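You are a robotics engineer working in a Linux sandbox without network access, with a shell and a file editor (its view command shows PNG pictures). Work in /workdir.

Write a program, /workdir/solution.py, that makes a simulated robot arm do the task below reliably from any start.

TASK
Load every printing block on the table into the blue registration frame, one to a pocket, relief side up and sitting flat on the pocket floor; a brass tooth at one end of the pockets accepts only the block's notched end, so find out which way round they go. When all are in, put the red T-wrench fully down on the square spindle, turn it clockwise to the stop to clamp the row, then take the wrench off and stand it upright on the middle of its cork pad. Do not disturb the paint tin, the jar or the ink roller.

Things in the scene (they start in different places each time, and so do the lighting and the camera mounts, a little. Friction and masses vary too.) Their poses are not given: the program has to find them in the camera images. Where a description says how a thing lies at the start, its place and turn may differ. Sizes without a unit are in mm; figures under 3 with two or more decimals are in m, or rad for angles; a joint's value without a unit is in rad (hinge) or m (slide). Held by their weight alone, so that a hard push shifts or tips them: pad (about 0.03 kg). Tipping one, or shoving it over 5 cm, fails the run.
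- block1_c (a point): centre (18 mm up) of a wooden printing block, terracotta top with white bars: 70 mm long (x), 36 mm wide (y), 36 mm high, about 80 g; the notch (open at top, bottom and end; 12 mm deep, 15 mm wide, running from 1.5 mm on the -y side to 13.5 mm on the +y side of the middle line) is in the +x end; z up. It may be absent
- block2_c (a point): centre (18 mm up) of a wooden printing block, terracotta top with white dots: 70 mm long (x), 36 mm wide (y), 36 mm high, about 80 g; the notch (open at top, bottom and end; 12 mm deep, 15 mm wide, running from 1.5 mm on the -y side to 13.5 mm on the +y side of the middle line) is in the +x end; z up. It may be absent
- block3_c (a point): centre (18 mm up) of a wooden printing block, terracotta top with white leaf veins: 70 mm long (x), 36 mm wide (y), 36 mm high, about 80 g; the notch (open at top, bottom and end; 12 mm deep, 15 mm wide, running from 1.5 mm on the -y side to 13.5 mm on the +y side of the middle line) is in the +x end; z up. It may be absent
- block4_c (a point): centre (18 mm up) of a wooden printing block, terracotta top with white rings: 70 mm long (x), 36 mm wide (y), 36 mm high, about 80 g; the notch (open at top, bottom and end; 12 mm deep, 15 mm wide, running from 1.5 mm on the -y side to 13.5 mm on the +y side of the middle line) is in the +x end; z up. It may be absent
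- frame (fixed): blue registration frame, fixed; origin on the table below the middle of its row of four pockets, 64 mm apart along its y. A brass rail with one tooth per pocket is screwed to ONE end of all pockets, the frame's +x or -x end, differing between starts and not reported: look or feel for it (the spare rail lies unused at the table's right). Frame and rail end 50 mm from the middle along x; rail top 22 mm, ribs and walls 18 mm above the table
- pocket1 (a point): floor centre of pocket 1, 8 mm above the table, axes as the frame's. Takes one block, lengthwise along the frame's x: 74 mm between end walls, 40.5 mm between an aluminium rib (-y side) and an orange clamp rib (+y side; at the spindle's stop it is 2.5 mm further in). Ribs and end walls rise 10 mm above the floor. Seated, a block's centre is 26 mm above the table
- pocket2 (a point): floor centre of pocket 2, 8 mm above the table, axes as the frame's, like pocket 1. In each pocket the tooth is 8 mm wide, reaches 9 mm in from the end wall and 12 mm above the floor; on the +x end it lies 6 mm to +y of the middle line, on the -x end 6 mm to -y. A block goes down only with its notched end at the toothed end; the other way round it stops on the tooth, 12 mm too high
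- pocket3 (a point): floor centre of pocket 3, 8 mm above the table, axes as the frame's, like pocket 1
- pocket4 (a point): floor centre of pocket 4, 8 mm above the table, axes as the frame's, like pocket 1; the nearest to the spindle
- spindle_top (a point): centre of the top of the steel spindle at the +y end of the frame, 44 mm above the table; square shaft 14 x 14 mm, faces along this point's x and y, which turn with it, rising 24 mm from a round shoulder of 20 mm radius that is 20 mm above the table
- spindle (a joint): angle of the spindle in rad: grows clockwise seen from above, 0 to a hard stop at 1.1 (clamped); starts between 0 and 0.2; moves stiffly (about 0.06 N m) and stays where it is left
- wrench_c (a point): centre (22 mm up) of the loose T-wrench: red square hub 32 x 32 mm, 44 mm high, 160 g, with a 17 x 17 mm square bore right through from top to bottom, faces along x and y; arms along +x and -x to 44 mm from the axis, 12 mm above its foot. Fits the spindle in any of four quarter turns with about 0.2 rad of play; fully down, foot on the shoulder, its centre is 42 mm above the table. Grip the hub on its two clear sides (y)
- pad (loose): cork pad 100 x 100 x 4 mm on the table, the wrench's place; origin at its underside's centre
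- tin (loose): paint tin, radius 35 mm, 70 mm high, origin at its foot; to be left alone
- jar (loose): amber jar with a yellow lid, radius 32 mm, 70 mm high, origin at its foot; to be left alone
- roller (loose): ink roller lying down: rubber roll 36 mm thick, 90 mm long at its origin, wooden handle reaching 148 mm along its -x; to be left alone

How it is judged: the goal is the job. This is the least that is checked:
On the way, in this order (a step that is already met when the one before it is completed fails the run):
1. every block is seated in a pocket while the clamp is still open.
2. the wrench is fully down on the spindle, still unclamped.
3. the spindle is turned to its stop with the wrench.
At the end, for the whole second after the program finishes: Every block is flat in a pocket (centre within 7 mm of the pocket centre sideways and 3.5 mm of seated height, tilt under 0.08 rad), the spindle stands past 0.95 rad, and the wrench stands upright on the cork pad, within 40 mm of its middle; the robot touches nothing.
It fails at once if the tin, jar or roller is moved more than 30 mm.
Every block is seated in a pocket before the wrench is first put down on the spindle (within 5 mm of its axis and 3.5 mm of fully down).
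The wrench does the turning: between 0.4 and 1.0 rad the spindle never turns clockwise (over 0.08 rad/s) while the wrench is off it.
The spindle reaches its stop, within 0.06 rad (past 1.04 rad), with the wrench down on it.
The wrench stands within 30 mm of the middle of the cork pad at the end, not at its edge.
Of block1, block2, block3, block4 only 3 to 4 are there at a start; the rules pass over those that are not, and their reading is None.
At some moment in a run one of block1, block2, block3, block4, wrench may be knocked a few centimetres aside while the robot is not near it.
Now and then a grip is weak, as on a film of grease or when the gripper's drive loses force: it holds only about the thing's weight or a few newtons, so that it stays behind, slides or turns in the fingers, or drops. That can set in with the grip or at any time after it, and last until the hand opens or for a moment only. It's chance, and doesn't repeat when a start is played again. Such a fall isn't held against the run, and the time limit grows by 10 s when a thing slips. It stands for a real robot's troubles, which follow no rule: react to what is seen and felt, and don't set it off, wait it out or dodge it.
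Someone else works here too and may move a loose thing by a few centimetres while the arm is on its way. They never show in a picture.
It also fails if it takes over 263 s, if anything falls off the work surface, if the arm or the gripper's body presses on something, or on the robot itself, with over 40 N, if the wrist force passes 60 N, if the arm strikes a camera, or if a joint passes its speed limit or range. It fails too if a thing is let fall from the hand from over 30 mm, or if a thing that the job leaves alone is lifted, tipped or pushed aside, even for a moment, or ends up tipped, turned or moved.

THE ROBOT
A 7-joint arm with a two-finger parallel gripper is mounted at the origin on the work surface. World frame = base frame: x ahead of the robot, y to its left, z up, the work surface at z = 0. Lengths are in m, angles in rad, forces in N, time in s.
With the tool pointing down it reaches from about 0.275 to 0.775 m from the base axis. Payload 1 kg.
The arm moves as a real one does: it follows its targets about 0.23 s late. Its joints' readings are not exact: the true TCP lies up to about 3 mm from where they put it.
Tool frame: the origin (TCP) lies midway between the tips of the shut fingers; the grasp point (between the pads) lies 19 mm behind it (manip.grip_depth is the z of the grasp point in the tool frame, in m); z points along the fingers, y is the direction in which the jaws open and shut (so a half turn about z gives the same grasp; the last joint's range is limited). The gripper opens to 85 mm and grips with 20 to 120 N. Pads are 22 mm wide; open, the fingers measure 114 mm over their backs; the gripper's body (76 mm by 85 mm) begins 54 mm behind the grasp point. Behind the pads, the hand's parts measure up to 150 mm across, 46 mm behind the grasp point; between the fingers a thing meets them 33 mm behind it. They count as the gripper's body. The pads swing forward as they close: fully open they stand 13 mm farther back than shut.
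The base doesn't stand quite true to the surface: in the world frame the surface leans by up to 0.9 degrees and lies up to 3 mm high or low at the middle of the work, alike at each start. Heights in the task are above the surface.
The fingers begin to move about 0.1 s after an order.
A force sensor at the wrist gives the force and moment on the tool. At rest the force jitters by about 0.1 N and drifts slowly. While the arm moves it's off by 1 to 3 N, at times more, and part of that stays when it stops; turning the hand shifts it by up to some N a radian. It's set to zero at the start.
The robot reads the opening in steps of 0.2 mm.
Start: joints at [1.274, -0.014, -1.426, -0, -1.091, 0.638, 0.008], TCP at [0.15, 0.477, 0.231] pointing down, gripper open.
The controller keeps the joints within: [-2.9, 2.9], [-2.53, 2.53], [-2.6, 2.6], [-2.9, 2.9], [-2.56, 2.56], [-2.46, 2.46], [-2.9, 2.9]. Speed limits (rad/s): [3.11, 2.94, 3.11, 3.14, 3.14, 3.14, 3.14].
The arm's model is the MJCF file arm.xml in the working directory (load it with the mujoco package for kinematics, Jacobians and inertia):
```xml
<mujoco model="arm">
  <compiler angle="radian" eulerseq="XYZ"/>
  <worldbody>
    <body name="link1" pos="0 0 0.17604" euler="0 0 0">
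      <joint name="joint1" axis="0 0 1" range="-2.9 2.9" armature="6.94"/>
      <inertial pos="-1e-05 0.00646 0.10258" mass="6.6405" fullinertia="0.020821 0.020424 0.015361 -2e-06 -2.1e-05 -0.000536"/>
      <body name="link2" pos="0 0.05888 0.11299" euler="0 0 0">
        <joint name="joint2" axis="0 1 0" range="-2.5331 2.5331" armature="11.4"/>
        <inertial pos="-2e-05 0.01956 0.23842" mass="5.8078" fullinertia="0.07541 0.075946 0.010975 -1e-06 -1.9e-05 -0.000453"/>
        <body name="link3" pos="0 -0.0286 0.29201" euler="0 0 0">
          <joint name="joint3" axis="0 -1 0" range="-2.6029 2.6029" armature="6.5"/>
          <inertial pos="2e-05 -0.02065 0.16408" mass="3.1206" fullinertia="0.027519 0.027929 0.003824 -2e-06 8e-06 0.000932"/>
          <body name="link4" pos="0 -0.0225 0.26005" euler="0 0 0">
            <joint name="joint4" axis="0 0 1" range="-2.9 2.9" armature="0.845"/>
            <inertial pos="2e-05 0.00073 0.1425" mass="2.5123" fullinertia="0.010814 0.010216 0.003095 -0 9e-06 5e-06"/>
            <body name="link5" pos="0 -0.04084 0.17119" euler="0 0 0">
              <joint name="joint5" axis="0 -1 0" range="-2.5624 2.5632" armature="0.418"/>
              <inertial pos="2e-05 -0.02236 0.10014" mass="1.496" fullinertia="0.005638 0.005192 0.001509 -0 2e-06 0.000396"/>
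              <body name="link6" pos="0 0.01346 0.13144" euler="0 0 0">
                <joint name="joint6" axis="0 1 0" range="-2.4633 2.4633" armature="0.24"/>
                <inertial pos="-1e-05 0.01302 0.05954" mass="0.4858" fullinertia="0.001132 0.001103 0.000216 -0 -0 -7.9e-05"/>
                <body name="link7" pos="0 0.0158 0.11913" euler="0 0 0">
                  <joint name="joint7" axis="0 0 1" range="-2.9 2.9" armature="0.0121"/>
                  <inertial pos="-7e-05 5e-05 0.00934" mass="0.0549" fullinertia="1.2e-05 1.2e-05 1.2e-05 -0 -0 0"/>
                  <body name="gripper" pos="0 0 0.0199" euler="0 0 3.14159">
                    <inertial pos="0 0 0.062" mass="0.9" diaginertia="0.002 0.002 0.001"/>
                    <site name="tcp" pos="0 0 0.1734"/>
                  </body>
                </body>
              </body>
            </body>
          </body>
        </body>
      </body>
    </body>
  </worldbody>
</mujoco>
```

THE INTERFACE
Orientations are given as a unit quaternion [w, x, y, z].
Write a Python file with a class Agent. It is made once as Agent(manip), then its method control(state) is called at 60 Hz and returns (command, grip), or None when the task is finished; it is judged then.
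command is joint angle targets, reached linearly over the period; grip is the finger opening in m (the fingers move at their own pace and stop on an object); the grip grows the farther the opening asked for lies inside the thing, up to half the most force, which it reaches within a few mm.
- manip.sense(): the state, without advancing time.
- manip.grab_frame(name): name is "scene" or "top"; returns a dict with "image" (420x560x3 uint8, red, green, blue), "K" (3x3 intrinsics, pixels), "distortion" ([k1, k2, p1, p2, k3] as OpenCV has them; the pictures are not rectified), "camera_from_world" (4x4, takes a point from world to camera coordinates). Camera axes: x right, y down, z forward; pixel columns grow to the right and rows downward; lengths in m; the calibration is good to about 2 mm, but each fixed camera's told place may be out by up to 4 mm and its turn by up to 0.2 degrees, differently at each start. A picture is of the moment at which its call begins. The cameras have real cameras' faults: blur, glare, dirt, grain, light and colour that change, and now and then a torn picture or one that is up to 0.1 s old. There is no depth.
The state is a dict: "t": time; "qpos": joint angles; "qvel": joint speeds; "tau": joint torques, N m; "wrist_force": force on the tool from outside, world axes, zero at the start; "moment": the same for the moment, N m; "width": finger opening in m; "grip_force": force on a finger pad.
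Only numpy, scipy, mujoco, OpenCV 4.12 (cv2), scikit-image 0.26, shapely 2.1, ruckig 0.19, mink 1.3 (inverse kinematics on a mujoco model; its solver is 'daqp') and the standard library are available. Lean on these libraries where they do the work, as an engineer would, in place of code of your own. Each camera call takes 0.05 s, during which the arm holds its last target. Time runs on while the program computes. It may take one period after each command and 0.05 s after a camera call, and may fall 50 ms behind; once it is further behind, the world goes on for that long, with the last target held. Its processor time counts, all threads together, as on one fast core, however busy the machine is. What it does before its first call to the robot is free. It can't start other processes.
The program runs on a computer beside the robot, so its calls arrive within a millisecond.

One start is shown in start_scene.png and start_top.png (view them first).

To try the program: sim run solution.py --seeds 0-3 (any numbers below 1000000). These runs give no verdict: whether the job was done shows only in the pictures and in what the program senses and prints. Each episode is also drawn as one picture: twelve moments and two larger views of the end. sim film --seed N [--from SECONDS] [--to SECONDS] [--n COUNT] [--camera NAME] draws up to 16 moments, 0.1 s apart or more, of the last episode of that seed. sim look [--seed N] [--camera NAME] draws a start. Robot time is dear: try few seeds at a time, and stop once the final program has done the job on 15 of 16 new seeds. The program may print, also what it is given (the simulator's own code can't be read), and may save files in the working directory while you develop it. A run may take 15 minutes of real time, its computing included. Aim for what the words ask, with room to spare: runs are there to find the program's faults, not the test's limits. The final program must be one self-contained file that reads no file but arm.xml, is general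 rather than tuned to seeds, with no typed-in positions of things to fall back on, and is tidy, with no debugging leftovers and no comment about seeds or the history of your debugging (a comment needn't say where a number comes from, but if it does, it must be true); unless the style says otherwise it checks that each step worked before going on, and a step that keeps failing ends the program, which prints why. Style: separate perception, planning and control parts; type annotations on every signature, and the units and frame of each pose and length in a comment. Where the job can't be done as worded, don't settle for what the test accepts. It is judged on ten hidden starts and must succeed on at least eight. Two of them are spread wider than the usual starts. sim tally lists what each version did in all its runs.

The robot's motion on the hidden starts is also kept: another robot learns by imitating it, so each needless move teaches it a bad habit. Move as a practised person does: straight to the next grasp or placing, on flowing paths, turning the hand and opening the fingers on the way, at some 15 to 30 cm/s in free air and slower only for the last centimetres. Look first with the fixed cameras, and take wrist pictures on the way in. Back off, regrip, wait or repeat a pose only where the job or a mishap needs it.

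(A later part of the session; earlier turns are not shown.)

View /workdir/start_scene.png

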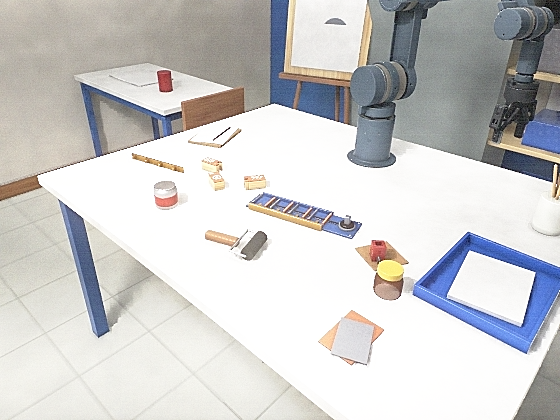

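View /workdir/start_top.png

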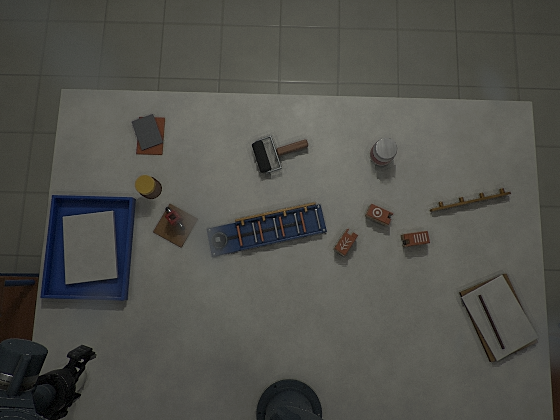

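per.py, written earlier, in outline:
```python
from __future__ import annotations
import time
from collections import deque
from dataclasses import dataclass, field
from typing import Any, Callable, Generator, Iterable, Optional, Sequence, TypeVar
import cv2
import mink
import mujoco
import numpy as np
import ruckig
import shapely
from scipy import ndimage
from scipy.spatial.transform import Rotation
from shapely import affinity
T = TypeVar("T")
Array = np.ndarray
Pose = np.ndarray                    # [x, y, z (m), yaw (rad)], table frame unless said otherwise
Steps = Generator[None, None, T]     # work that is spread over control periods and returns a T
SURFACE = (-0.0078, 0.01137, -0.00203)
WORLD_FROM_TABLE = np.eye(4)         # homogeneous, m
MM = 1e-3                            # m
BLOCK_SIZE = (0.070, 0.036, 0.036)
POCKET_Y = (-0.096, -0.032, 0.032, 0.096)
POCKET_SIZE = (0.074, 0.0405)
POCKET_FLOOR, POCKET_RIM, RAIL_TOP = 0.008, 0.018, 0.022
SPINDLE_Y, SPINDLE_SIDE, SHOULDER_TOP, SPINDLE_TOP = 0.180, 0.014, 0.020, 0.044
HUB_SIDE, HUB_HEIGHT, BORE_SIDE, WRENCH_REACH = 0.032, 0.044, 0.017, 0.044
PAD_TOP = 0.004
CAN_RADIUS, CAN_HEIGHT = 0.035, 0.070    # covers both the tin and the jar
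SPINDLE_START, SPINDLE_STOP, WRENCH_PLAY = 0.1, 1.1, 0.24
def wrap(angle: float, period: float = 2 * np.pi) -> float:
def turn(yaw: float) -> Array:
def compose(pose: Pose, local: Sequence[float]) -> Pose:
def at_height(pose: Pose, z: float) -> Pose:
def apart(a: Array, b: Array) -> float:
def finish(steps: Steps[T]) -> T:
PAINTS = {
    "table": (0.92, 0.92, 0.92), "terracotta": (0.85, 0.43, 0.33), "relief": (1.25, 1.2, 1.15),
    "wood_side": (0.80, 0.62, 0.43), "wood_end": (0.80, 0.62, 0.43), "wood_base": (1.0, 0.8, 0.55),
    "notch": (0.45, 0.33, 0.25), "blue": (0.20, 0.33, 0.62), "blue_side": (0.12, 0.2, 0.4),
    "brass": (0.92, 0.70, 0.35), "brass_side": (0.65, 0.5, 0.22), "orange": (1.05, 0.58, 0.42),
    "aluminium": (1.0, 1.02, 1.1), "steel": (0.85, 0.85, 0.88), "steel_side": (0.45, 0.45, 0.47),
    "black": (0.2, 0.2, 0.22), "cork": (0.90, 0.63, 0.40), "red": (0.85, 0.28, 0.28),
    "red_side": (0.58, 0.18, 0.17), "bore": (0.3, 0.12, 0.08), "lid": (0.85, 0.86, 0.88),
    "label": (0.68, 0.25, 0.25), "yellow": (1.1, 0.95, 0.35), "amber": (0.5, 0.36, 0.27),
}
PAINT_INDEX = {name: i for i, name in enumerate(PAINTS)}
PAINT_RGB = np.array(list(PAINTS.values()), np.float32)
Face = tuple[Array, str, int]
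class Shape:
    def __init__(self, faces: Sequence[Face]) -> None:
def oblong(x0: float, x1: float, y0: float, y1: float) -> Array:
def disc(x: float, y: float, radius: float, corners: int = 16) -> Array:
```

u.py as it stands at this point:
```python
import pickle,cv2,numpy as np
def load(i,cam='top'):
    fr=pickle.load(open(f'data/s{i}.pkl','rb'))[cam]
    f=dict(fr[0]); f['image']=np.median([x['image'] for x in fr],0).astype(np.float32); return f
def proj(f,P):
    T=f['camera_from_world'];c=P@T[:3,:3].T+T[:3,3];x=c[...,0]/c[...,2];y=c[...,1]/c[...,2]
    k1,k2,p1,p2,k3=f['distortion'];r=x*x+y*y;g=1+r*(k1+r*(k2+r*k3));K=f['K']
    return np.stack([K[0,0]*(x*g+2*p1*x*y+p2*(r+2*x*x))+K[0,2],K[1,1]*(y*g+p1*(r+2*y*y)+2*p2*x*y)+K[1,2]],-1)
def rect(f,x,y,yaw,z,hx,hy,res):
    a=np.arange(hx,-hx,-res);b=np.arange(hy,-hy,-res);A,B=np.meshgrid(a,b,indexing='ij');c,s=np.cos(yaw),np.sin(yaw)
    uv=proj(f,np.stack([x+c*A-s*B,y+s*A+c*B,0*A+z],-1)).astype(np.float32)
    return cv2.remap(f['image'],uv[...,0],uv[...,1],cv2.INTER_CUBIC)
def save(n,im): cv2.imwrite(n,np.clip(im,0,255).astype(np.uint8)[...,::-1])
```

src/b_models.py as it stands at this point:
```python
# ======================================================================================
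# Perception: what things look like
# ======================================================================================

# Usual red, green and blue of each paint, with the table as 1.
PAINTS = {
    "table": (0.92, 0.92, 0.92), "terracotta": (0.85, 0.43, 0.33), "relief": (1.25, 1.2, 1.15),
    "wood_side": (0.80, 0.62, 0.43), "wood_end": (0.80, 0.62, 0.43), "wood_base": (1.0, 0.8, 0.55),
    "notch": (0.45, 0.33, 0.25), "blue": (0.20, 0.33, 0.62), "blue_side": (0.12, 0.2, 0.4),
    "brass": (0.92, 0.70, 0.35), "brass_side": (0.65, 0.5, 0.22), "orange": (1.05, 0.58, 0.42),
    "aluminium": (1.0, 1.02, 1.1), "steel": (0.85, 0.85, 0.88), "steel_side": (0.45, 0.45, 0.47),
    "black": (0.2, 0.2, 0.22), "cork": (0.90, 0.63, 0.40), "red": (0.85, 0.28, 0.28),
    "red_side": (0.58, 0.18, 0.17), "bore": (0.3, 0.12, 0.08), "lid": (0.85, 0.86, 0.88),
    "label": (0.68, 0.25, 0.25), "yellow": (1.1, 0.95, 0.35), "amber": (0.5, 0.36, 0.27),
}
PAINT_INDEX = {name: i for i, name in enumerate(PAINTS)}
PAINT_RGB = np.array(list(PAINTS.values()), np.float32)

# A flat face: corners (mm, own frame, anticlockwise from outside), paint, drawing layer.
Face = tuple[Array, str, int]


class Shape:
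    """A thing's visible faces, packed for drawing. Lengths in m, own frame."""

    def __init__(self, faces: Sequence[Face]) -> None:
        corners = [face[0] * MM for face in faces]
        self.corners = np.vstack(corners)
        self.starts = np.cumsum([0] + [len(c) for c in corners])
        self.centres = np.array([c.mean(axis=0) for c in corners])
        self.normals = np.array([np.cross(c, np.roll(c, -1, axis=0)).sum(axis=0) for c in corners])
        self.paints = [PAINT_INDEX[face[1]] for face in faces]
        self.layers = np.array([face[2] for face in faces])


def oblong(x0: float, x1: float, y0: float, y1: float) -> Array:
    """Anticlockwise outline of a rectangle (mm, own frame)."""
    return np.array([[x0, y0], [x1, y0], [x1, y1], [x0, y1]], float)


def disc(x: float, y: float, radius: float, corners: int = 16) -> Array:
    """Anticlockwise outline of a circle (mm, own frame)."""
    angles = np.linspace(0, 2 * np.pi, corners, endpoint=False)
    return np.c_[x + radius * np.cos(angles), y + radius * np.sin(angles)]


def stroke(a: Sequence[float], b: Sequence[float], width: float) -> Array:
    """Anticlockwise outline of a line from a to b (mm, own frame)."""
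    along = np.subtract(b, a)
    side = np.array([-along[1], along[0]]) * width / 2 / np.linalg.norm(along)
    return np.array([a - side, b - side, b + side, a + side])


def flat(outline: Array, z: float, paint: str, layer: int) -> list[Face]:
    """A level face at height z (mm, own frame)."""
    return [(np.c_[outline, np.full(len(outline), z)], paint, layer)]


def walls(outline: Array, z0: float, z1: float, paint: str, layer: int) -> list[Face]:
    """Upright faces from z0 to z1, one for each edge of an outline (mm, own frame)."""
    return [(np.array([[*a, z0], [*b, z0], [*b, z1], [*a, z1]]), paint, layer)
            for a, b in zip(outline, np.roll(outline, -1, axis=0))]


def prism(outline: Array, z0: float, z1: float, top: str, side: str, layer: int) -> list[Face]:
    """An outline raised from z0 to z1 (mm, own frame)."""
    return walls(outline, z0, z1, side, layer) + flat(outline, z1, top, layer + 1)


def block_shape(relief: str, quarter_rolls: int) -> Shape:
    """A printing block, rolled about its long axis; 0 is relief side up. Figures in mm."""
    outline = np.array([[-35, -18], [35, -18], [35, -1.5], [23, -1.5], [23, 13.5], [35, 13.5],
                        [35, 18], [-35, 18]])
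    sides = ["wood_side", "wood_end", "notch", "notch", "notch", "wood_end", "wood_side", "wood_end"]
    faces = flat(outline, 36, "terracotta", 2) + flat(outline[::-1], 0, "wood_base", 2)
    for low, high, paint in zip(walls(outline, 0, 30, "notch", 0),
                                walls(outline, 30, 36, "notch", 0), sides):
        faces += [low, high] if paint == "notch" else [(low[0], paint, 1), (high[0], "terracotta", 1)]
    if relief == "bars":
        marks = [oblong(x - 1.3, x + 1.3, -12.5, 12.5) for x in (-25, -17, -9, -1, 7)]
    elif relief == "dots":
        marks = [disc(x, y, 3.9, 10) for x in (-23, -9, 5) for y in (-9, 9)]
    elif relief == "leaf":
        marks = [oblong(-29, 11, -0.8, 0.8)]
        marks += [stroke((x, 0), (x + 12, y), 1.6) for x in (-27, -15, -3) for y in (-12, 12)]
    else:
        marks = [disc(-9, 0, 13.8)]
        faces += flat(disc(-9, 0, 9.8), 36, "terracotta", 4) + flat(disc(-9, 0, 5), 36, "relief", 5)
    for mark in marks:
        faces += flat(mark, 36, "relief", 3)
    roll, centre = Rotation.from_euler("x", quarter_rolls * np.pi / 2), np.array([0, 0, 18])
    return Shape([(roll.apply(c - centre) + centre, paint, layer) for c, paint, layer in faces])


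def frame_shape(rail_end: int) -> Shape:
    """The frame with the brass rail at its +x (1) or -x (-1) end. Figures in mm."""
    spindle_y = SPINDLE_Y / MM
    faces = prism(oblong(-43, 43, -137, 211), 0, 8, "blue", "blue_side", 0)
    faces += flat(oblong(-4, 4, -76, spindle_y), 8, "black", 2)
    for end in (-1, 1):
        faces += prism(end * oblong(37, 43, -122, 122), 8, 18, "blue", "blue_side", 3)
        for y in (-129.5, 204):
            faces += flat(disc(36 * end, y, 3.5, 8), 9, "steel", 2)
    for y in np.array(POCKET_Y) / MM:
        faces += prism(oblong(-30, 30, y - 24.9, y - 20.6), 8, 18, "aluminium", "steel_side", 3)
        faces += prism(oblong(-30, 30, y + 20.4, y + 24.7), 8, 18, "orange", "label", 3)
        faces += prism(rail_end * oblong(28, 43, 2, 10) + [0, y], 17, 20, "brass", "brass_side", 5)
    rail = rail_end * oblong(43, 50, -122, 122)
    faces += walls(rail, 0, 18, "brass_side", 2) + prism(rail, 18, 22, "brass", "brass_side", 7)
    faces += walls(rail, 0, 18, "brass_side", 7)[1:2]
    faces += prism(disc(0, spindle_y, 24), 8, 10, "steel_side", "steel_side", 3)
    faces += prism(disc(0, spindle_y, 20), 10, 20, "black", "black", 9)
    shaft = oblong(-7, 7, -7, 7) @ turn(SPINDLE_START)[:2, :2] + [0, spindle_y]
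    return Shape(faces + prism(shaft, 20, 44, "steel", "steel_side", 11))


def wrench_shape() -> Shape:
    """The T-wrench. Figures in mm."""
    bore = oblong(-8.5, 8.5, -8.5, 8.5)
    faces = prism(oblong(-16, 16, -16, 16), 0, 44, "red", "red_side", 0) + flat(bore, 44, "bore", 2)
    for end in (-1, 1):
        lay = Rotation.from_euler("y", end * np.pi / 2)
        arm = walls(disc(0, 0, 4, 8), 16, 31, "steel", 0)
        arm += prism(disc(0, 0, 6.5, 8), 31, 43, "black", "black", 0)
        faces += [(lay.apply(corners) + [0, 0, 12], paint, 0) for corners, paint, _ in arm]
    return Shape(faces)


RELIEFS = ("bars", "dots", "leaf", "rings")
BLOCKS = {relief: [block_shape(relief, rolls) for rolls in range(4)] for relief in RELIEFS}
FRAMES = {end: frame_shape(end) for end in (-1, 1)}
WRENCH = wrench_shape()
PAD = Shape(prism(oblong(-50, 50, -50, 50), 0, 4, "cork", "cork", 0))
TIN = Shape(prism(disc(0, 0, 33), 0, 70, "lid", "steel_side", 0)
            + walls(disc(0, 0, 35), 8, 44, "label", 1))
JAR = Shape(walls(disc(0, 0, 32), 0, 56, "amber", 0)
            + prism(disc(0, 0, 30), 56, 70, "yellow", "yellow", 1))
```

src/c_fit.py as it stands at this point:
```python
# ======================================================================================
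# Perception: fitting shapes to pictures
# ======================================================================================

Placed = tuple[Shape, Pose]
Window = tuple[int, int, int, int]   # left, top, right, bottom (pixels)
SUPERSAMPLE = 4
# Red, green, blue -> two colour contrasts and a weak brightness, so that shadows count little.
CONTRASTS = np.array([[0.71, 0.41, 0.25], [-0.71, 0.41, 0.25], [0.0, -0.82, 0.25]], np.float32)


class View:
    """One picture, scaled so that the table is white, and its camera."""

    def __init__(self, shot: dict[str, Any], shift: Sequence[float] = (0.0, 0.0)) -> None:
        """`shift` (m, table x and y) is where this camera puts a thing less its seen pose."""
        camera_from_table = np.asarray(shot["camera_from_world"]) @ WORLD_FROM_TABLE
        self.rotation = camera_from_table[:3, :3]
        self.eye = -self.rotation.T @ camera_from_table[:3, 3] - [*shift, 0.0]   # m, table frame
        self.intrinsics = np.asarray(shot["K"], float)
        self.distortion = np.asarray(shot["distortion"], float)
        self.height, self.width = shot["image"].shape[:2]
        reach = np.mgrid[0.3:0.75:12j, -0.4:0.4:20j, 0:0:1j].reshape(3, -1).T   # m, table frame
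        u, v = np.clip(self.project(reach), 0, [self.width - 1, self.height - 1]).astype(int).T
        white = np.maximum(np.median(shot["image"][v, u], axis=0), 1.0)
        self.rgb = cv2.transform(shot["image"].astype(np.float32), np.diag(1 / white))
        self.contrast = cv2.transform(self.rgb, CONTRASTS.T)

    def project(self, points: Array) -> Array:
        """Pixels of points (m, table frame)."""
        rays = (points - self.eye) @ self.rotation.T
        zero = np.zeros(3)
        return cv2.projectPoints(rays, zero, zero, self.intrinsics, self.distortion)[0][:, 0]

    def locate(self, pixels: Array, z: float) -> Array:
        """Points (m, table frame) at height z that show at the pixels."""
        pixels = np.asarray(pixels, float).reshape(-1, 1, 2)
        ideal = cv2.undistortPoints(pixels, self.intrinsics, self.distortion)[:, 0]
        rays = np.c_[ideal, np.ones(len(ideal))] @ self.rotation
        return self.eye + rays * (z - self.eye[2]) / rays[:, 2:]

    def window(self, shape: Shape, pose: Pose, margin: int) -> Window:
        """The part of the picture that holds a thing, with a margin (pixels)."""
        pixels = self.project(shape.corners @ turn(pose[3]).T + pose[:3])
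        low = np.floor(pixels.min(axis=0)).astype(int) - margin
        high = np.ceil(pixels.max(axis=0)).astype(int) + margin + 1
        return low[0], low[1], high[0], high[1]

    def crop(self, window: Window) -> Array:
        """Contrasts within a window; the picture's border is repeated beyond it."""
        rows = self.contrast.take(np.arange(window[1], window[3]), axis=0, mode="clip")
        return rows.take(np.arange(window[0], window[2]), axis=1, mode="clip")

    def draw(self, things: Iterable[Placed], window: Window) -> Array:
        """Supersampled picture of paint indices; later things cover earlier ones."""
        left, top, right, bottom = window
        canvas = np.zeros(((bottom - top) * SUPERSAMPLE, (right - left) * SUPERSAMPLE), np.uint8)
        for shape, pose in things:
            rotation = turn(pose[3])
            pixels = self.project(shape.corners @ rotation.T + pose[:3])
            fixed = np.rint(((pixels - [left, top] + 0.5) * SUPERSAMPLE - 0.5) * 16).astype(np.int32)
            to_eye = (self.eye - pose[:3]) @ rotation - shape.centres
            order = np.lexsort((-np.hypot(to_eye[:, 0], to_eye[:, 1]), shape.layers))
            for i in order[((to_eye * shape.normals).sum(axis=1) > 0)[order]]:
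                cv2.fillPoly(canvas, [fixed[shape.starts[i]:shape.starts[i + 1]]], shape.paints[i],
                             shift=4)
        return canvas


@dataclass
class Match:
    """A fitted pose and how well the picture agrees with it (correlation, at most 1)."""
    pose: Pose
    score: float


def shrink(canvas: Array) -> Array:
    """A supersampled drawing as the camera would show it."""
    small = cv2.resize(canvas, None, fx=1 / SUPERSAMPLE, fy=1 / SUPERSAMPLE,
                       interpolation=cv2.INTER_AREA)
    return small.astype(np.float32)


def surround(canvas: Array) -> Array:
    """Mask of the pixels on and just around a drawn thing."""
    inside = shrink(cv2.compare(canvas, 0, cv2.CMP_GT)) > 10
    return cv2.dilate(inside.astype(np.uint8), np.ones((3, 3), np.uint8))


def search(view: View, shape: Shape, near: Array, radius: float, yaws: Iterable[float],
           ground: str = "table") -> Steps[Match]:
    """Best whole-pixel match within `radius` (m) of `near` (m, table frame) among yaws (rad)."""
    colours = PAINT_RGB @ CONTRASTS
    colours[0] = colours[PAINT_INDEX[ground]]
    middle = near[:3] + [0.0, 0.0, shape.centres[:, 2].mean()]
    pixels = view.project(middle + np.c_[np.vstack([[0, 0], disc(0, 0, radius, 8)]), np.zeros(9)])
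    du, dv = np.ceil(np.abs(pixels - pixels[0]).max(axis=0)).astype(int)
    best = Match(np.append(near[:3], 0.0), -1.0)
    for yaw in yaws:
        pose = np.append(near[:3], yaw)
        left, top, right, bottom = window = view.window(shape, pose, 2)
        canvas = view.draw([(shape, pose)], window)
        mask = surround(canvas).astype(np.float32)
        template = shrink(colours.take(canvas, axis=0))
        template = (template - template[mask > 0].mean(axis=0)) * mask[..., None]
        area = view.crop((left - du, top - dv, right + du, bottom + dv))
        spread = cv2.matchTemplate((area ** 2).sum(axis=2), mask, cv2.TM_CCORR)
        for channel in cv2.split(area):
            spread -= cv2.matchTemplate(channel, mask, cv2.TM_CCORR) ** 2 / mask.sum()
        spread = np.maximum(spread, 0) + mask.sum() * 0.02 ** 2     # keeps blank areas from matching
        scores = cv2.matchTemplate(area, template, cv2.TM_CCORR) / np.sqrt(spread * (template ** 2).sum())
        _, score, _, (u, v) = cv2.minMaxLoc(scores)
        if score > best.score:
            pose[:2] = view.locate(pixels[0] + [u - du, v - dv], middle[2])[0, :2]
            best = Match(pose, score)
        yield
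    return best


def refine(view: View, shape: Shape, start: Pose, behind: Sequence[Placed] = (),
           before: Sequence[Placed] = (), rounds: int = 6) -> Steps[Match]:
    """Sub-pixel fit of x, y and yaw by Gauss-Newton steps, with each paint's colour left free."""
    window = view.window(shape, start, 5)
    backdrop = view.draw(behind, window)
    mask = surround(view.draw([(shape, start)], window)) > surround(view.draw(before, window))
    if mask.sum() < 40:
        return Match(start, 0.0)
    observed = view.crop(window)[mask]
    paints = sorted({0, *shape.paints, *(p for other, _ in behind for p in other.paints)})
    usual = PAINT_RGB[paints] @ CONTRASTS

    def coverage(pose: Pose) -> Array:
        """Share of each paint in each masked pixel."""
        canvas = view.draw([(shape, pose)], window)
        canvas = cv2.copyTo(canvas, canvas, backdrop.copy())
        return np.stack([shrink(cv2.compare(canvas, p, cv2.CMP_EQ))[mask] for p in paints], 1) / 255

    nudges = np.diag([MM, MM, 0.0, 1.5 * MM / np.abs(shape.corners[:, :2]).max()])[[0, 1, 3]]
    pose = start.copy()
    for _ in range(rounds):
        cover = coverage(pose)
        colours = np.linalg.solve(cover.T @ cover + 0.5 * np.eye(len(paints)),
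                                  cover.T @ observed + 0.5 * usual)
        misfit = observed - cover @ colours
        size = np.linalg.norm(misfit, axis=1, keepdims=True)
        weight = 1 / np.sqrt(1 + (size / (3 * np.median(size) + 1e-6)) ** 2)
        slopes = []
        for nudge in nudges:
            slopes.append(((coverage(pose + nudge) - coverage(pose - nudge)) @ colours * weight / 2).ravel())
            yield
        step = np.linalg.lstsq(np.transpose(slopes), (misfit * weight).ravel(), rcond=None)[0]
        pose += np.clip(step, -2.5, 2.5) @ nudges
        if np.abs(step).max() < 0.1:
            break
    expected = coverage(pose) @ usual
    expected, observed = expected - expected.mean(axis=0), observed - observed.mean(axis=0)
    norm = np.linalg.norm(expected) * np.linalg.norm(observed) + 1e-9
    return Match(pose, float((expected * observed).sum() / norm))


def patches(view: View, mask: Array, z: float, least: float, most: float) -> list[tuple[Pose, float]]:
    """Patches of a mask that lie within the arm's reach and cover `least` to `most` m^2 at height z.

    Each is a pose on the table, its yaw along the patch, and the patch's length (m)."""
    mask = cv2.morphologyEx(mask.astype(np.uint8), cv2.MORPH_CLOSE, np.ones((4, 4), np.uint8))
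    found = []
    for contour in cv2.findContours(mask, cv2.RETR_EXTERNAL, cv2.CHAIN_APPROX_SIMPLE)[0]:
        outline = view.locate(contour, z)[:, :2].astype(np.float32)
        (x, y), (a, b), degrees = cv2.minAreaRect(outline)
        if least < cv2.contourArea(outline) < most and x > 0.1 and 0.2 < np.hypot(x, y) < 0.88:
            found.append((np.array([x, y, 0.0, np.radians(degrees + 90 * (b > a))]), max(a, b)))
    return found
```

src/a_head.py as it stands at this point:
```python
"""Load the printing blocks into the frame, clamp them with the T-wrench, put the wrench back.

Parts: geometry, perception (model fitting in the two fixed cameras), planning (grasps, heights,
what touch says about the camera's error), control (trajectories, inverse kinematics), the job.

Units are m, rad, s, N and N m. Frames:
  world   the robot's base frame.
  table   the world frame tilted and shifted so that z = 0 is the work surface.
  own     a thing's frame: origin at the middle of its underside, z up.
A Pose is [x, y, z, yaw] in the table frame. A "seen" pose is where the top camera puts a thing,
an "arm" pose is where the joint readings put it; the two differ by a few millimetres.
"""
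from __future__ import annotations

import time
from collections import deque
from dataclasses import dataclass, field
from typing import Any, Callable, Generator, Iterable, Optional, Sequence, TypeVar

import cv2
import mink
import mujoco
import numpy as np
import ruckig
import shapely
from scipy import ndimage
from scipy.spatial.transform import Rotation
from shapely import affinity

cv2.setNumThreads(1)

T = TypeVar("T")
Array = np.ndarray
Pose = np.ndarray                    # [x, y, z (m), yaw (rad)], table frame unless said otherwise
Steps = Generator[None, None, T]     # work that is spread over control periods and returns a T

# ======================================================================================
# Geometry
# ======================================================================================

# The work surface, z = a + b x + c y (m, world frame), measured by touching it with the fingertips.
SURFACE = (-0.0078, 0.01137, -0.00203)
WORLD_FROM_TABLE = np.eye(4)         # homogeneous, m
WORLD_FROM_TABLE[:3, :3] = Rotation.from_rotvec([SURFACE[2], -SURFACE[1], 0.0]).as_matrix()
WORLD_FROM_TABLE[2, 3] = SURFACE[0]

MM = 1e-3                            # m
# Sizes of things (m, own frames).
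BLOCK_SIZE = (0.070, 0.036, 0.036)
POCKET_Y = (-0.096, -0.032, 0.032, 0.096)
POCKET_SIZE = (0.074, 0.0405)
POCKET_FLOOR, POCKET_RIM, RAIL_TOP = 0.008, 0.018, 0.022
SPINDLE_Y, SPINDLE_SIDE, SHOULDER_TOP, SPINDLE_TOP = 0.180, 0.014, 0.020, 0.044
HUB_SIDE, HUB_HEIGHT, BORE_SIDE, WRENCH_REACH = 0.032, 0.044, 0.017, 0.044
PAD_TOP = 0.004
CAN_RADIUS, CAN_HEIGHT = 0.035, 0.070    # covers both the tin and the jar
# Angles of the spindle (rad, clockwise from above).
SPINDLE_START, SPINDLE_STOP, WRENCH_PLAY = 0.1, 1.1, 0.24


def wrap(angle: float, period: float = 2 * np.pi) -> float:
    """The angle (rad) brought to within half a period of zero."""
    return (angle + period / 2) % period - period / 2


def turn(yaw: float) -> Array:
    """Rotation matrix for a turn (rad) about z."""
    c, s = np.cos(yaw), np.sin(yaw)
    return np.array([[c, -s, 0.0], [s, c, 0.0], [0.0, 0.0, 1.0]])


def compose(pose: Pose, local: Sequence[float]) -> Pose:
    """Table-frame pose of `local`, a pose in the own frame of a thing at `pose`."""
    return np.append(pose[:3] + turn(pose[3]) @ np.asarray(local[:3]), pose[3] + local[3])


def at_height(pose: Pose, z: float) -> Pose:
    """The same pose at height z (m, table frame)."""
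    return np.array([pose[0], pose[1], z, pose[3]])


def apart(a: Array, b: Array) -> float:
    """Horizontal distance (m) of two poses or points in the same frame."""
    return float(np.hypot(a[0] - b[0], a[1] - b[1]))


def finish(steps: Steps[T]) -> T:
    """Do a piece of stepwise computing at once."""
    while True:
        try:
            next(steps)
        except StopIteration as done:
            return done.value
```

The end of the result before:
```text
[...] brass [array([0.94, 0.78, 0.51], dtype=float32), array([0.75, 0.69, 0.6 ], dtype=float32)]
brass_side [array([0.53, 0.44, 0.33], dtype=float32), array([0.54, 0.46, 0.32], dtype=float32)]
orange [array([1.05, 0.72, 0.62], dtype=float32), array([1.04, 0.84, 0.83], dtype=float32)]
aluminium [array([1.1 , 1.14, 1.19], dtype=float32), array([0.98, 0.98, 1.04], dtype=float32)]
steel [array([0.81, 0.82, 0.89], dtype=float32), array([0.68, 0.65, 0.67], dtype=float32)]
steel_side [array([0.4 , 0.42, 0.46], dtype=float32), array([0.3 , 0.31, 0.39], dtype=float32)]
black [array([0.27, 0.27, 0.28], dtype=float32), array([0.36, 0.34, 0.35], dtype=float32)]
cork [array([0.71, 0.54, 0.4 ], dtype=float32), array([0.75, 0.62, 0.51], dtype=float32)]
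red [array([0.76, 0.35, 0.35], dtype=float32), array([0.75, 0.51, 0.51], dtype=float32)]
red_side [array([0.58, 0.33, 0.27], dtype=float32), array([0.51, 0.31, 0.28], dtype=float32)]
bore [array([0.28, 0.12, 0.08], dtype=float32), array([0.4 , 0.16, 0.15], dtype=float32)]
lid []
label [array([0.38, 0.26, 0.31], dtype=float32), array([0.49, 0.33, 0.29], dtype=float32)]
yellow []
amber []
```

```bash
cd /workdir; export OMP_NUM_THREADS=1
python - <<'E'
import re
s=open('src/b_models.py').read()
a=s.index('PAINTS = {');b=s.index('PAINT_INDEX')
s=s[:a]+'''PAINTS = {
    "table": (0.90, 0.90, 0.90), "terracotta": (0.68, 0.38, 0.30), "relief": (1.15, 1.08, 1.08),
    "wood_side": (0.70, 0.57, 0.42), "wood_end": (0.70, 0.57, 0.42), "wood_base": (0.95, 0.78, 0.58),
    "notch": (0.45, 0.33, 0.25), "blue": (0.26, 0.35, 0.58), "blue_side": (0.18, 0.23, 0.38),
    "brass": (0.85, 0.70, 0.42), "brass_side": (0.55, 0.45, 0.27), "orange": (1.00, 0.64, 0.52),
    "aluminium": (1.00, 1.02, 1.08), "steel": (0.78, 0.78, 0.82), "steel_side": (0.45, 0.45, 0.48),
    "black": (0.24, 0.24, 0.25), "cork": (0.72, 0.55, 0.40), "red": (0.72, 0.31, 0.31),
    "red_side": (0.50, 0.23, 0.22), "bore": (0.28, 0.13, 0.09), "lid": (0.85, 0.86, 0.88),
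    "label": (0.60, 0.27, 0.26), "yellow": (1.00, 0.88, 0.38), "amber": (0.50, 0.38, 0.30),
}
'''+s[b:]
s=s.replace('''    else:
        marks = [disc(-9''','''    elif relief == "any":
        marks = [oblong(-27, 9, y - 0.3, y + 0.3) for y in range(-12, 13, 3)]
    else:
        marks = [disc(-9''').replace("for relief in RELIEFS}","for relief in RELIEFS}\nANY_BLOCK = block_shape(\"any\", 0)")
s=s.replace('''    faces += walls(rail, 0, 18, "brass_side", 2) + prism(rail, 18, 22, "brass", "brass_side", 7)
    faces += walls(rail, 0, 18, "brass_side", 7)[1:2]
''','''    faces += walls(rail, 0, 18, "brass_side", 7)[1:2] + prism(rail, 18, 22, "brass", "brass_side", 7)
''')
open('src/b_models.py','w').write(s)
s=open('src/c_fit.py').read()
s=s[:s.index('def patches')]+'''def in_reach(point: Array) -> bool:
    """Whether a point (m, table frame) is in or just around the area that the arm works in."""
    return point[0] > 0.1 and 0.22 < np.hypot(point[0], point[1]) < 0.9


def spots(view: View, tint: Sequence[float], blur: float, z: float, count: int) -> list[Pose]:
    """Poses on the table below the strongest spots of a tint (weights of red, green and blue).

    `blur` (pixels) sets the size of spot, z (m, table frame) the height at which it is taken to be."""
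    level = view.rgb @ np.float32(tint) / (view.rgb @ np.ones(3, np.float32) + 0.3)
    level = cv2.GaussianBlur(level, (0, 0), blur)
    level -= np.maximum(cv2.blur(level, (int(10 * blur) | 1,) * 2), -0.005)
    peak = cv2.dilate(level, np.ones((int(3 * blur) | 1,) * 2, np.uint8))
    v, u = np.nonzero((level == peak) & (level > min(0.008, level.max() / 2)))
    points = view.locate(np.c_[u, v][np.argsort(-level[v, u])], z)
    return [np.array([p[0], p[1], 0.0, 0.0]) for p in points if in_reach(p)][:count]


def best_of(matches: Iterable[Match]) -> Match:
    """The match that scores highest, or one that scores -1 if there is none."""
    return max(matches, key=lambda match: match.score, default=Match(np.zeros(4), -1.0))


'''
s=s.replace('''    def draw(self''','''    def without(self, things: Sequence[Placed]) -> View:
        """The same view with some things painted out in the table's colour."""
        other = copy.copy(self)
        other.contrast = self.contrast.copy()
        for shape, pose in things:
            pixels = self.project(shape.corners @ turn(pose[3]).T + pose[:3])
            cv2.fillConvexPoly(other.contrast, cv2.convexHull(np.rint(pixels).astype(np.int32)),
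                               (PAINT_RGB[0] @ CONTRASTS).tolist())
        return other

    def draw(self''')
open('src/c_fit.py','w').write(s)
s=open('src/a_head.py').read()
s=s.replace('import time\n','import copy\nimport time\n').replace('''
# ======================================================================================
# Geometry''','''

class Mishap(Exception):
    """A step went wrong in a way that a fresh look and another try may put right."""


class GiveUp(Exception):
    """The job cannot be finished."""


# ======================================================================================
# Geometry''')
open('src/a_head.py','w').write(s)
E
cat > src/d_scene.py <<'E'
# ======================================================================================
# Perception: finding things and keeping track of them
# ======================================================================================

REDDISH, WARM, YELLOWISH = (1.0, -1.0, 0.0), (1.0, 0.0, -1.0), (0.0, 1.0, -1.0)
FLANGE_RADIUS, FLANGE_TOP = 0.092, 0.010     # m, the foot of the robot, table frame
FAIR_SCORE = 0.5                             # least correlation that counts as a sighting


def find_frame(view: View) -> tuple[Pose, int]:
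    """The frame's pose and the end (1 or -1 along its x) that carries the rail."""
    red, green, blue = cv2.split(cv2.GaussianBlur(view.rgb, (0, 0), 1.0))
    blueness = (blue - red) / (red + green + blue + 0.05)
    best, rail_end = best_of([]), 0
    for level in (0.08, 0.04, 0.14):
        mask = cv2.morphologyEx(np.uint8(blueness > level), cv2.MORPH_CLOSE, np.ones((6, 6), np.uint8))
        for contour in cv2.findContours(mask, cv2.RETR_EXTERNAL, cv2.CHAIN_APPROX_SIMPLE)[0]:
            outline = view.locate(contour, POCKET_FLOOR)[:, :2].astype(np.float32)
            (x, y), (a, b), degrees = cv2.minAreaRect(outline)
            if not (in_reach(np.array([x, y])) and 0.05 < min(a, b) < 0.14 < max(a, b) < 0.45):
                continue
            across = np.radians(degrees + 90 * (a > b))
            for yaw in (wrap(across), wrap(across + np.pi)):
                near = compose(np.array([x, y, 0.0, yaw]), [0.0, -0.037, 0.0, 0.0])
                for end, shape in FRAMES.items():
                    match = finish(search(view, shape, near, 0.1, yaw + np.array([-0.04, 0.0, 0.04])))
                    if match.score > best.score:
                        best, rail_end = match, end
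        if best.score > FAIR_SCORE:
            break
    if best.score < 0.35:
        raise GiveUp("the frame is not to be seen")
    return finish(refine(view, FRAMES[rail_end], best.pose)).pose, rail_end


def find_blocks(view: View) -> dict[str, Match]:
    """The blocks that lie relief side up on the table, by their relief."""
    sightings = []
    for spot in spots(view, REDDISH, 4.0, BLOCK_SIZE[2], 14):
        rough = finish(search(view, ANY_BLOCK, spot, 0.02, np.arange(12) * np.pi / 12))
        if rough.score < FAIR_SCORE:
            continue
        yaws = rough.pose[3] + np.array([-0.09, 0.09, np.pi - 0.09, np.pi + 0.09])
        for relief, shapes in BLOCKS.items():
            sightings.append((finish(search(view, shapes[0], rough.pose, 0.008, yaws)), relief))
    found: dict[str, Match] = {}
    for match, relief in sorted(sightings, key=lambda sighting: -sighting[0].score):
        taken = any(apart(match.pose, other.pose) < 0.03 for other in found.values())
        if relief not in found and not taken and match.score > FAIR_SCORE:
            match = finish(refine(view, BLOCKS[relief][0], match.pose))
            if relief_score(view, BLOCKS[relief][0], match.pose) > FAIR_SCORE:
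                found[relief] = match
    return found


def relief_score(view: View, shape: Shape, pose: Pose) -> float:
    """Correlation of the picture with the white pattern on the top of a block."""
    window = view.window(shape, pose, 1)
    canvas = view.draw([(shape, pose)], window)
    white = shrink(np.float32(canvas == PAINT_INDEX["relief"]))
    top = white + shrink(np.float32(canvas == PAINT_INDEX["terracotta"])) > 0.99
    top = ndimage.binary_erosion(top)
    return float(np.corrcoef(white[top], view.crop(window)[top][:, 2])[0, 1])


def find_cans(view: View) -> list[Placed]:
    """The tin and the jar, as far as they stand near the arm's reach."""
    cans = []
    for shape, tint, z in ((TIN, REDDISH, 0.026), (JAR, YELLOWISH, 0.065)):
        match = best_of(finish(search(view, shape, spot, 0.05, [0.0]))
                        for spot in spots(view, tint, 3.0, z, 10))
        if match.score > FAIR_SCORE:
            cans.append((shape, match.pose))
    return cans


def find_base(view: View) -> Optional[Array]:
    """Where the camera puts the robot's axis (m, table x and y), from the rim of its foot."""
    angles, radii = np.linspace(-1.3, 1.3, 60), FLANGE_RADIUS + np.arange(-0.014, 0.014, 0.00025)
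    outward = np.c_[np.cos(angles), np.sin(angles)]
    points = (outward[:, None] * radii[:, None]).reshape(-1, 2)
    pixels = view.project(np.c_[points, np.full(len(points), FLANGE_TOP)])
    pixels = pixels.reshape(len(angles), -1, 2).astype(np.float32)
    brightness = cv2.remap(view.rgb, pixels, None, cv2.INTER_LINEAR).sum(axis=2)
    excess = radii[ndimage.gaussian_filter1d(brightness, 5, order=1).argmax(axis=1)] - FLANGE_RADIUS
    shown = pixels[..., 1].max(axis=1) < view.height - 1
    if shown.sum() < 25:
        return None
    fit = optimize.least_squares(lambda xy: (outward @ xy - excess)[shown] / MM, np.zeros(2),
                                 loss="soft_l1", f_scale=0.5, x_scale=MM)
    return fit.x if np.median(np.abs(fit.fun)) < 1.0 else None


@dataclass(eq=False)
class Thing:
    """A loose thing and what is known of it."""
    name: str
    shapes: Sequence[Shape]          # upright first, then rolled about its x by quarter turns
    pose: Pose                       # seen pose
    rolls: int = 0
    doubt: float = 0.4 * MM          # m, standard deviation of the seen place
    pocket: Optional[int] = None     # the pocket that a block is seated in
    usual_score: dict[str, float] = field(default_factory=dict)      # by camera
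    # m, table frame: where the scene camera puts it less its seen place
    scene_shift: Array = field(default_factory=lambda: np.zeros(4))

    @property
    def placed(self) -> Placed:
        """Its shape as it lies, and its seen pose."""
        return self.shapes[self.rolls], self.pose


class Scene:
    """Everything on the table that matters, in seen poses."""

    def __init__(self, top_shot: dict[str, Any], scene_shot: dict[str, Any]) -> None:
        top, oblique = View(top_shot), View(scene_shot)
        self.base = find_base(top)
        self.frame, self.rail_end = find_frame(top)
        shape = FRAMES[self.rail_end]
        rough = finish(search(oblique, shape, self.frame, 0.025, [self.frame[3]]))
        self.shifts = {"top": np.zeros(2),       # m, table x and y, as View takes them
                       "scene": (finish(refine(oblique, shape, rough.pose, rounds=3)).pose - self.frame)[:2]}
        views = {"top": top, "scene": self.view("scene", scene_shot)}
        self.cans = find_cans(views["scene"])
        self.blocks = [Thing(f"the block with {relief}", BLOCKS[relief], match.pose)
                       for relief, match in find_blocks(top).items()]
        if len(self.blocks) < 3:
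            raise GiveUp(f"only {len(self.blocks)} blocks are to be seen")
        self.pad, self.wrench = self.find_pad_and_wrench(views)
        for thing in self.things:
            for camera, view in views.items():
                match = finish(self.fit(thing, view, thing.placed, 3 if camera == "scene" else 0))
                thing.usual_score[camera] = match.score
                if camera == "scene" and match.score > FAIR_SCORE and apart(match.pose, thing.pose) < 0.009:
                    thing.scene_shift[:2] = (match.pose - thing.pose)[:2]

    def find_pad_and_wrench(self, views: dict[str, View]) -> tuple[Thing, Thing]:
        """The pad, and the wrench that stands on it."""
        top = views["top"]
        known = [self.frame] + [block.pose for block in self.blocks]
        pads = [finish(search(top, PAD, spot, 0.035, np.arange(8) * np.pi / 16))
                for spot in spots(top, WARM, 8.0, PAD_TOP, 12)
                if all(apart(spot, pose) > 0.06 for pose in known)]
        options = []
        for pad in sorted(pads, key=lambda match: -match.score)[:3]:
            near, yaws = at_height(pad.pose, PAD_TOP), np.arange(16) * np.pi / 16
            for view in views.values():
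                pose = finish(search(view, WRENCH, near, 0.05, yaws, "cork")).pose
                both = [finish(refine(v, WRENCH, pose, [(PAD, pad.pose)], rounds=4)) for v in views.values()]
                options.append((both[0].score + both[1].score, pad.pose, *both))
                if options[-1][0] > 2.4 * FAIR_SCORE:
                    break
            if options[-1][0] > 2.4 * FAIR_SCORE:
                break
        if not options or max(option[0] for option in options) < 1.5 * FAIR_SCORE:
            raise GiveUp("the wrench and its pad are not to be seen")
        _, pad_pose, above, aslant = max(options, key=lambda option: option[0])
        pad_pose = finish(refine(top, PAD, pad_pose, before=[(WRENCH, above.pose)])).pose
        above = finish(refine(top, WRENCH, above.pose, [(PAD, pad_pose)]))
        wrench = Thing("the wrench", [WRENCH], above.pose)
        if above.score < min(FAIR_SCORE, aslant.score):
            wrench.pose, wrench.doubt = aslant.pose, 2 * MM
        return Thing("the pad", [PAD], pad_pose), wrench

    @property
    def things(self) -> list[Thing]:
        """The loose things that the job uses."""
        return [self.pad, self.wrench, *self.blocks]

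    def view(self, camera: str, shot: dict[str, Any]) -> View:
        """A view in which things show at their seen poses."""
        return View(shot, self.shifts[camera])

    def seat(self, pocket: int) -> Pose:
        """Seen pose of a block seated in a pocket, notch at the tooth."""
        return compose(self.frame, [0.0, POCKET_Y[pocket], POCKET_FLOOR, np.pi * (self.rail_end < 0)])

    def spindle(self) -> Pose:
        """Seen pose of the wrench fully down on the unturned spindle."""
        return compose(self.frame, [0.0, SPINDLE_Y, SHOULDER_TOP, -SPINDLE_START])

    def others(self, thing: Thing) -> list[Placed]:
        """What stands near a thing."""
        rest = [(FRAMES[self.rail_end], self.frame), *self.cans]
        rest += [other.placed for other in self.things if other is not thing]
        return [placed for placed in rest if apart(placed[1], thing.pose) < 0.15 + placed[0].corners.max()]

    def fit(self, thing: Thing, view: View, start: Placed, rounds: int = 5) -> Steps[Match]:
        """Refine a thing's pose among its neighbours."""
        behind, before = [], []
        for shape, pose in self.others(thing):
            low = shape is PAD or shape is FRAMES[self.rail_end]
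            nearer = thing is self.pad or apart(pose, view.eye) < apart(start[1], view.eye)
            (before if nearer and not low else behind).append((shape, pose))
        return (yield from refine(view, *start, behind, before, rounds))

    def standing_height(self, thing: Thing, pose: Pose) -> float:
        """Height (m, table frame) of what a thing would stand on at a pose: the pad or the table."""
        on_pad = np.abs((pose - self.pad.pose)[:3] @ turn(self.pad.pose[3]))[:2].max() < 0.05
        return PAD_TOP if on_pad and thing is not self.pad else 0.0

    def track(self, thing: Thing, camera: str, view: View) -> Steps[bool]:
        """Confirm a thing's pose, or follow it if it was shoved. False if it can't be made out."""
        shape = thing.placed[0]
        shift = thing.scene_shift * (camera == "scene")
        expected, usual = thing.pose + shift, thing.usual_score[camera]

        def unmoved(pose: Pose) -> bool:
            """Whether a fitted pose is the expected one, but for the camera's noise."""
            noise = 0.004 if camera == "scene" else 0.002    # m
            return apart(pose, expected) < noise and abs(pose[3] - expected[3]) < 0.12

        match = yield from self.fit(thing, view, (shape, expected), 2)
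        if not (unmoved(match.pose) and match.score > max(0.88 * usual, FAIR_SCORE)):
            rest = view.without([other for other in self.others(thing) if other[0] is not PAD])
            rough = yield from search(rest, shape, expected, 0.07, expected[3] + np.arange(-6, 7) * 0.17,
                                      "cork" if thing is self.wrench else "table")
            match = best_of([match, (yield from self.fit(thing, view, (shape, rough.pose)))])
        if match.score < FAIR_SCORE:
            return False
        if not unmoved(match.pose) or (camera == "top" and thing.doubt > MM):
            z = self.standing_height(thing, match.pose - shift)
            match.pose[:3] = view.locate(view.project(match.pose[None, :3]), z)[0]
            thing.pose, thing.doubt = match.pose - shift, (1.5 if camera == "scene" else 0.4) * MM
        return True


E
sed -i 's/from scipy import ndimage/from scipy import ndimage, optimize/' src/a_head.py
cat src/[abcd]_*.py > per.py; cat > t5.py <<'E'
from per import *
import u,pickle,per,os
np.set_printoptions(precision=1,suppress=True,linewidth=200);ims=[]
rs=per.relief_score;L=[]
def r2(*a): x=rs(*a);L.append(round(x,2));return x
per.relief_score=r2
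for i in range(24):
    L.clear();a,b=u.load(i),u.load(i,'scene');t=time.time()
    try: s=Scene(a,b)
    except GiveUp as e: print(i,e);continue
    print(i,round(time.time()-t,2),None if s.base is None else s.base*1e3,len(s.cans),L,[(t.name[-4:],*[round(x,2) for x in t.usual_score.values()]) for t in s.things])
    v=View(a);im=v.rgb*190
    for sh,p in [t.placed for t in s.things]+s.cans:
        cv2.polylines(im,[cv2.convexHull(np.rint(v.project(sh.corners@turn(p[3]).T+p[:3])).astype(np.int32))],True,(0,255,0))
    ims.append(im[110:340,100:480])
u.save('a.png',np.vstack([np.hstack(ims[i:i+4]) for i in range(0,len(ims)-3,4)]))
E
python t5.py
```

View /workdir/a.png

```text
0 only 2 blocks are to be seen
1 1.34 [-1.4  6.6] 2 [0.96, 0.95, 0.93] [(' pad', 0.88, 0.81), ('ench', 0.74, 0.76), ('ings', 0.88, 0.79), ('bars', 0.84, 0.76), ('leaf', 0.82, 0.72)]
2 1.22 [6.  0.4] 2 [0.92, 0.89, 0.94] [(' pad', 0.89, 0.89), ('ench', 0.69, 0.77), ('bars', 0.82, 0.82), ('leaf', 0.78, 0.77), ('ings', 0.82, 0.84)]
3 only 2 blocks are to be seen
4 1.27 [-1.4  1. ] 2 [0.92, 0.91, 0.96] [(' pad', 0.93, 0.78), ('ench', 0.79, 0.62), ('bars', 0.84, 0.78), ('leaf', 0.84, 0.81), ('dots', 0.78, 0.69)]
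5 1.22 [0.7 2. ] 2 [0.95, 0.97, 0.91] [(' pad', 0.87, 0.85), ('ench', 0.63, 0.75), ('ings', 0.89, 0.81), ('dots', 0.8, 0.79), ('leaf', 0.78, 0.79)]
6 1.37 [-0.1 -2.6] 2 [0.94, 0.95, 0.95, 0.88] [(' pad', 0.87, 0.77), ('ench', 0.73, 0.7), ('bars', 0.82, 0.73), ('dots', 0.83, 0.7), ('ings', 0.81, 0.74), ('leaf', 0.72, 0.89)]
7 1.39 [-0.2 -2.5] 2 [0.91, 0.97, 0.96, 0.95] [(' pad', 0.83, 0.85), ('ench', 0.78, 0.71), ('leaf', 0.77, 0.56), ('dots', 0.81, 0.78), ('ings', 0.77, 0.77), ('bars', 0.74, 0.84)]
8 1.21 [ 1.9 -0.4] 2 [0.94, 0.94, 0.9] [(' pad', 0.92, 0.8), ('ench', 0.65, 0.79), ('ings', 0.78, 0.65), ('dots', 0.78, 0.64), ('leaf', 0.7, 0.66)]
9 only 0 blocks are to be seen
10 1.35 [2.  0.8] 2 [0.97, 0.95, 0.92] [(' pad', 0.85, 0.78), ('ench', 0.71, 0.85), ('dots', 0.85, 0.81), ('bars', 0.87, 0.76), ('leaf', 0.86, 0.81)]
11 1.14 [-2.8 -1.4] 2 [0.95, 0.93, 0.93] [(' pad', 0.88, 0.79), ('ench', 0.81, 0.72), ('ings', 0.88, 0.71), ('bars', 0.8, 0.63), ('leaf', 0.71, 0.74)]
12 only 0 blocks are to be seen
13 only 2 blocks are to be seen
14 only 2 blocks are to be seen
15 only 1 blocks are to be seen
16 only 0 blocks are to be seen
17 1.3 [-2.8  4. ] 2 [0.97, 0.97, 0.96] [(' pad', 0.85, 0.82), ('ench', 0.65, 0.83), ('dots', 0.85, 0.81), ('ings', 0.84, 0.73), ('bars', 0.8, 0.82)]
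18 1.2 [2.4 1.6] 2 [0.94, 0.95, 0.85] [(' pad', 0.87, 0.8), ('ench', 0.66, 0.74), ('ings', 0.86, 0.76), ('dots', 0.88, 0.74), ('leaf', 0.84, 0.78)]
19 only 1 blocks are to be seen
20 only 2 blocks are to be seen
21 only 0 blocks are to be seen
22 only 2 blocks are to be seen
23 only 2 blocks are to be seen
```

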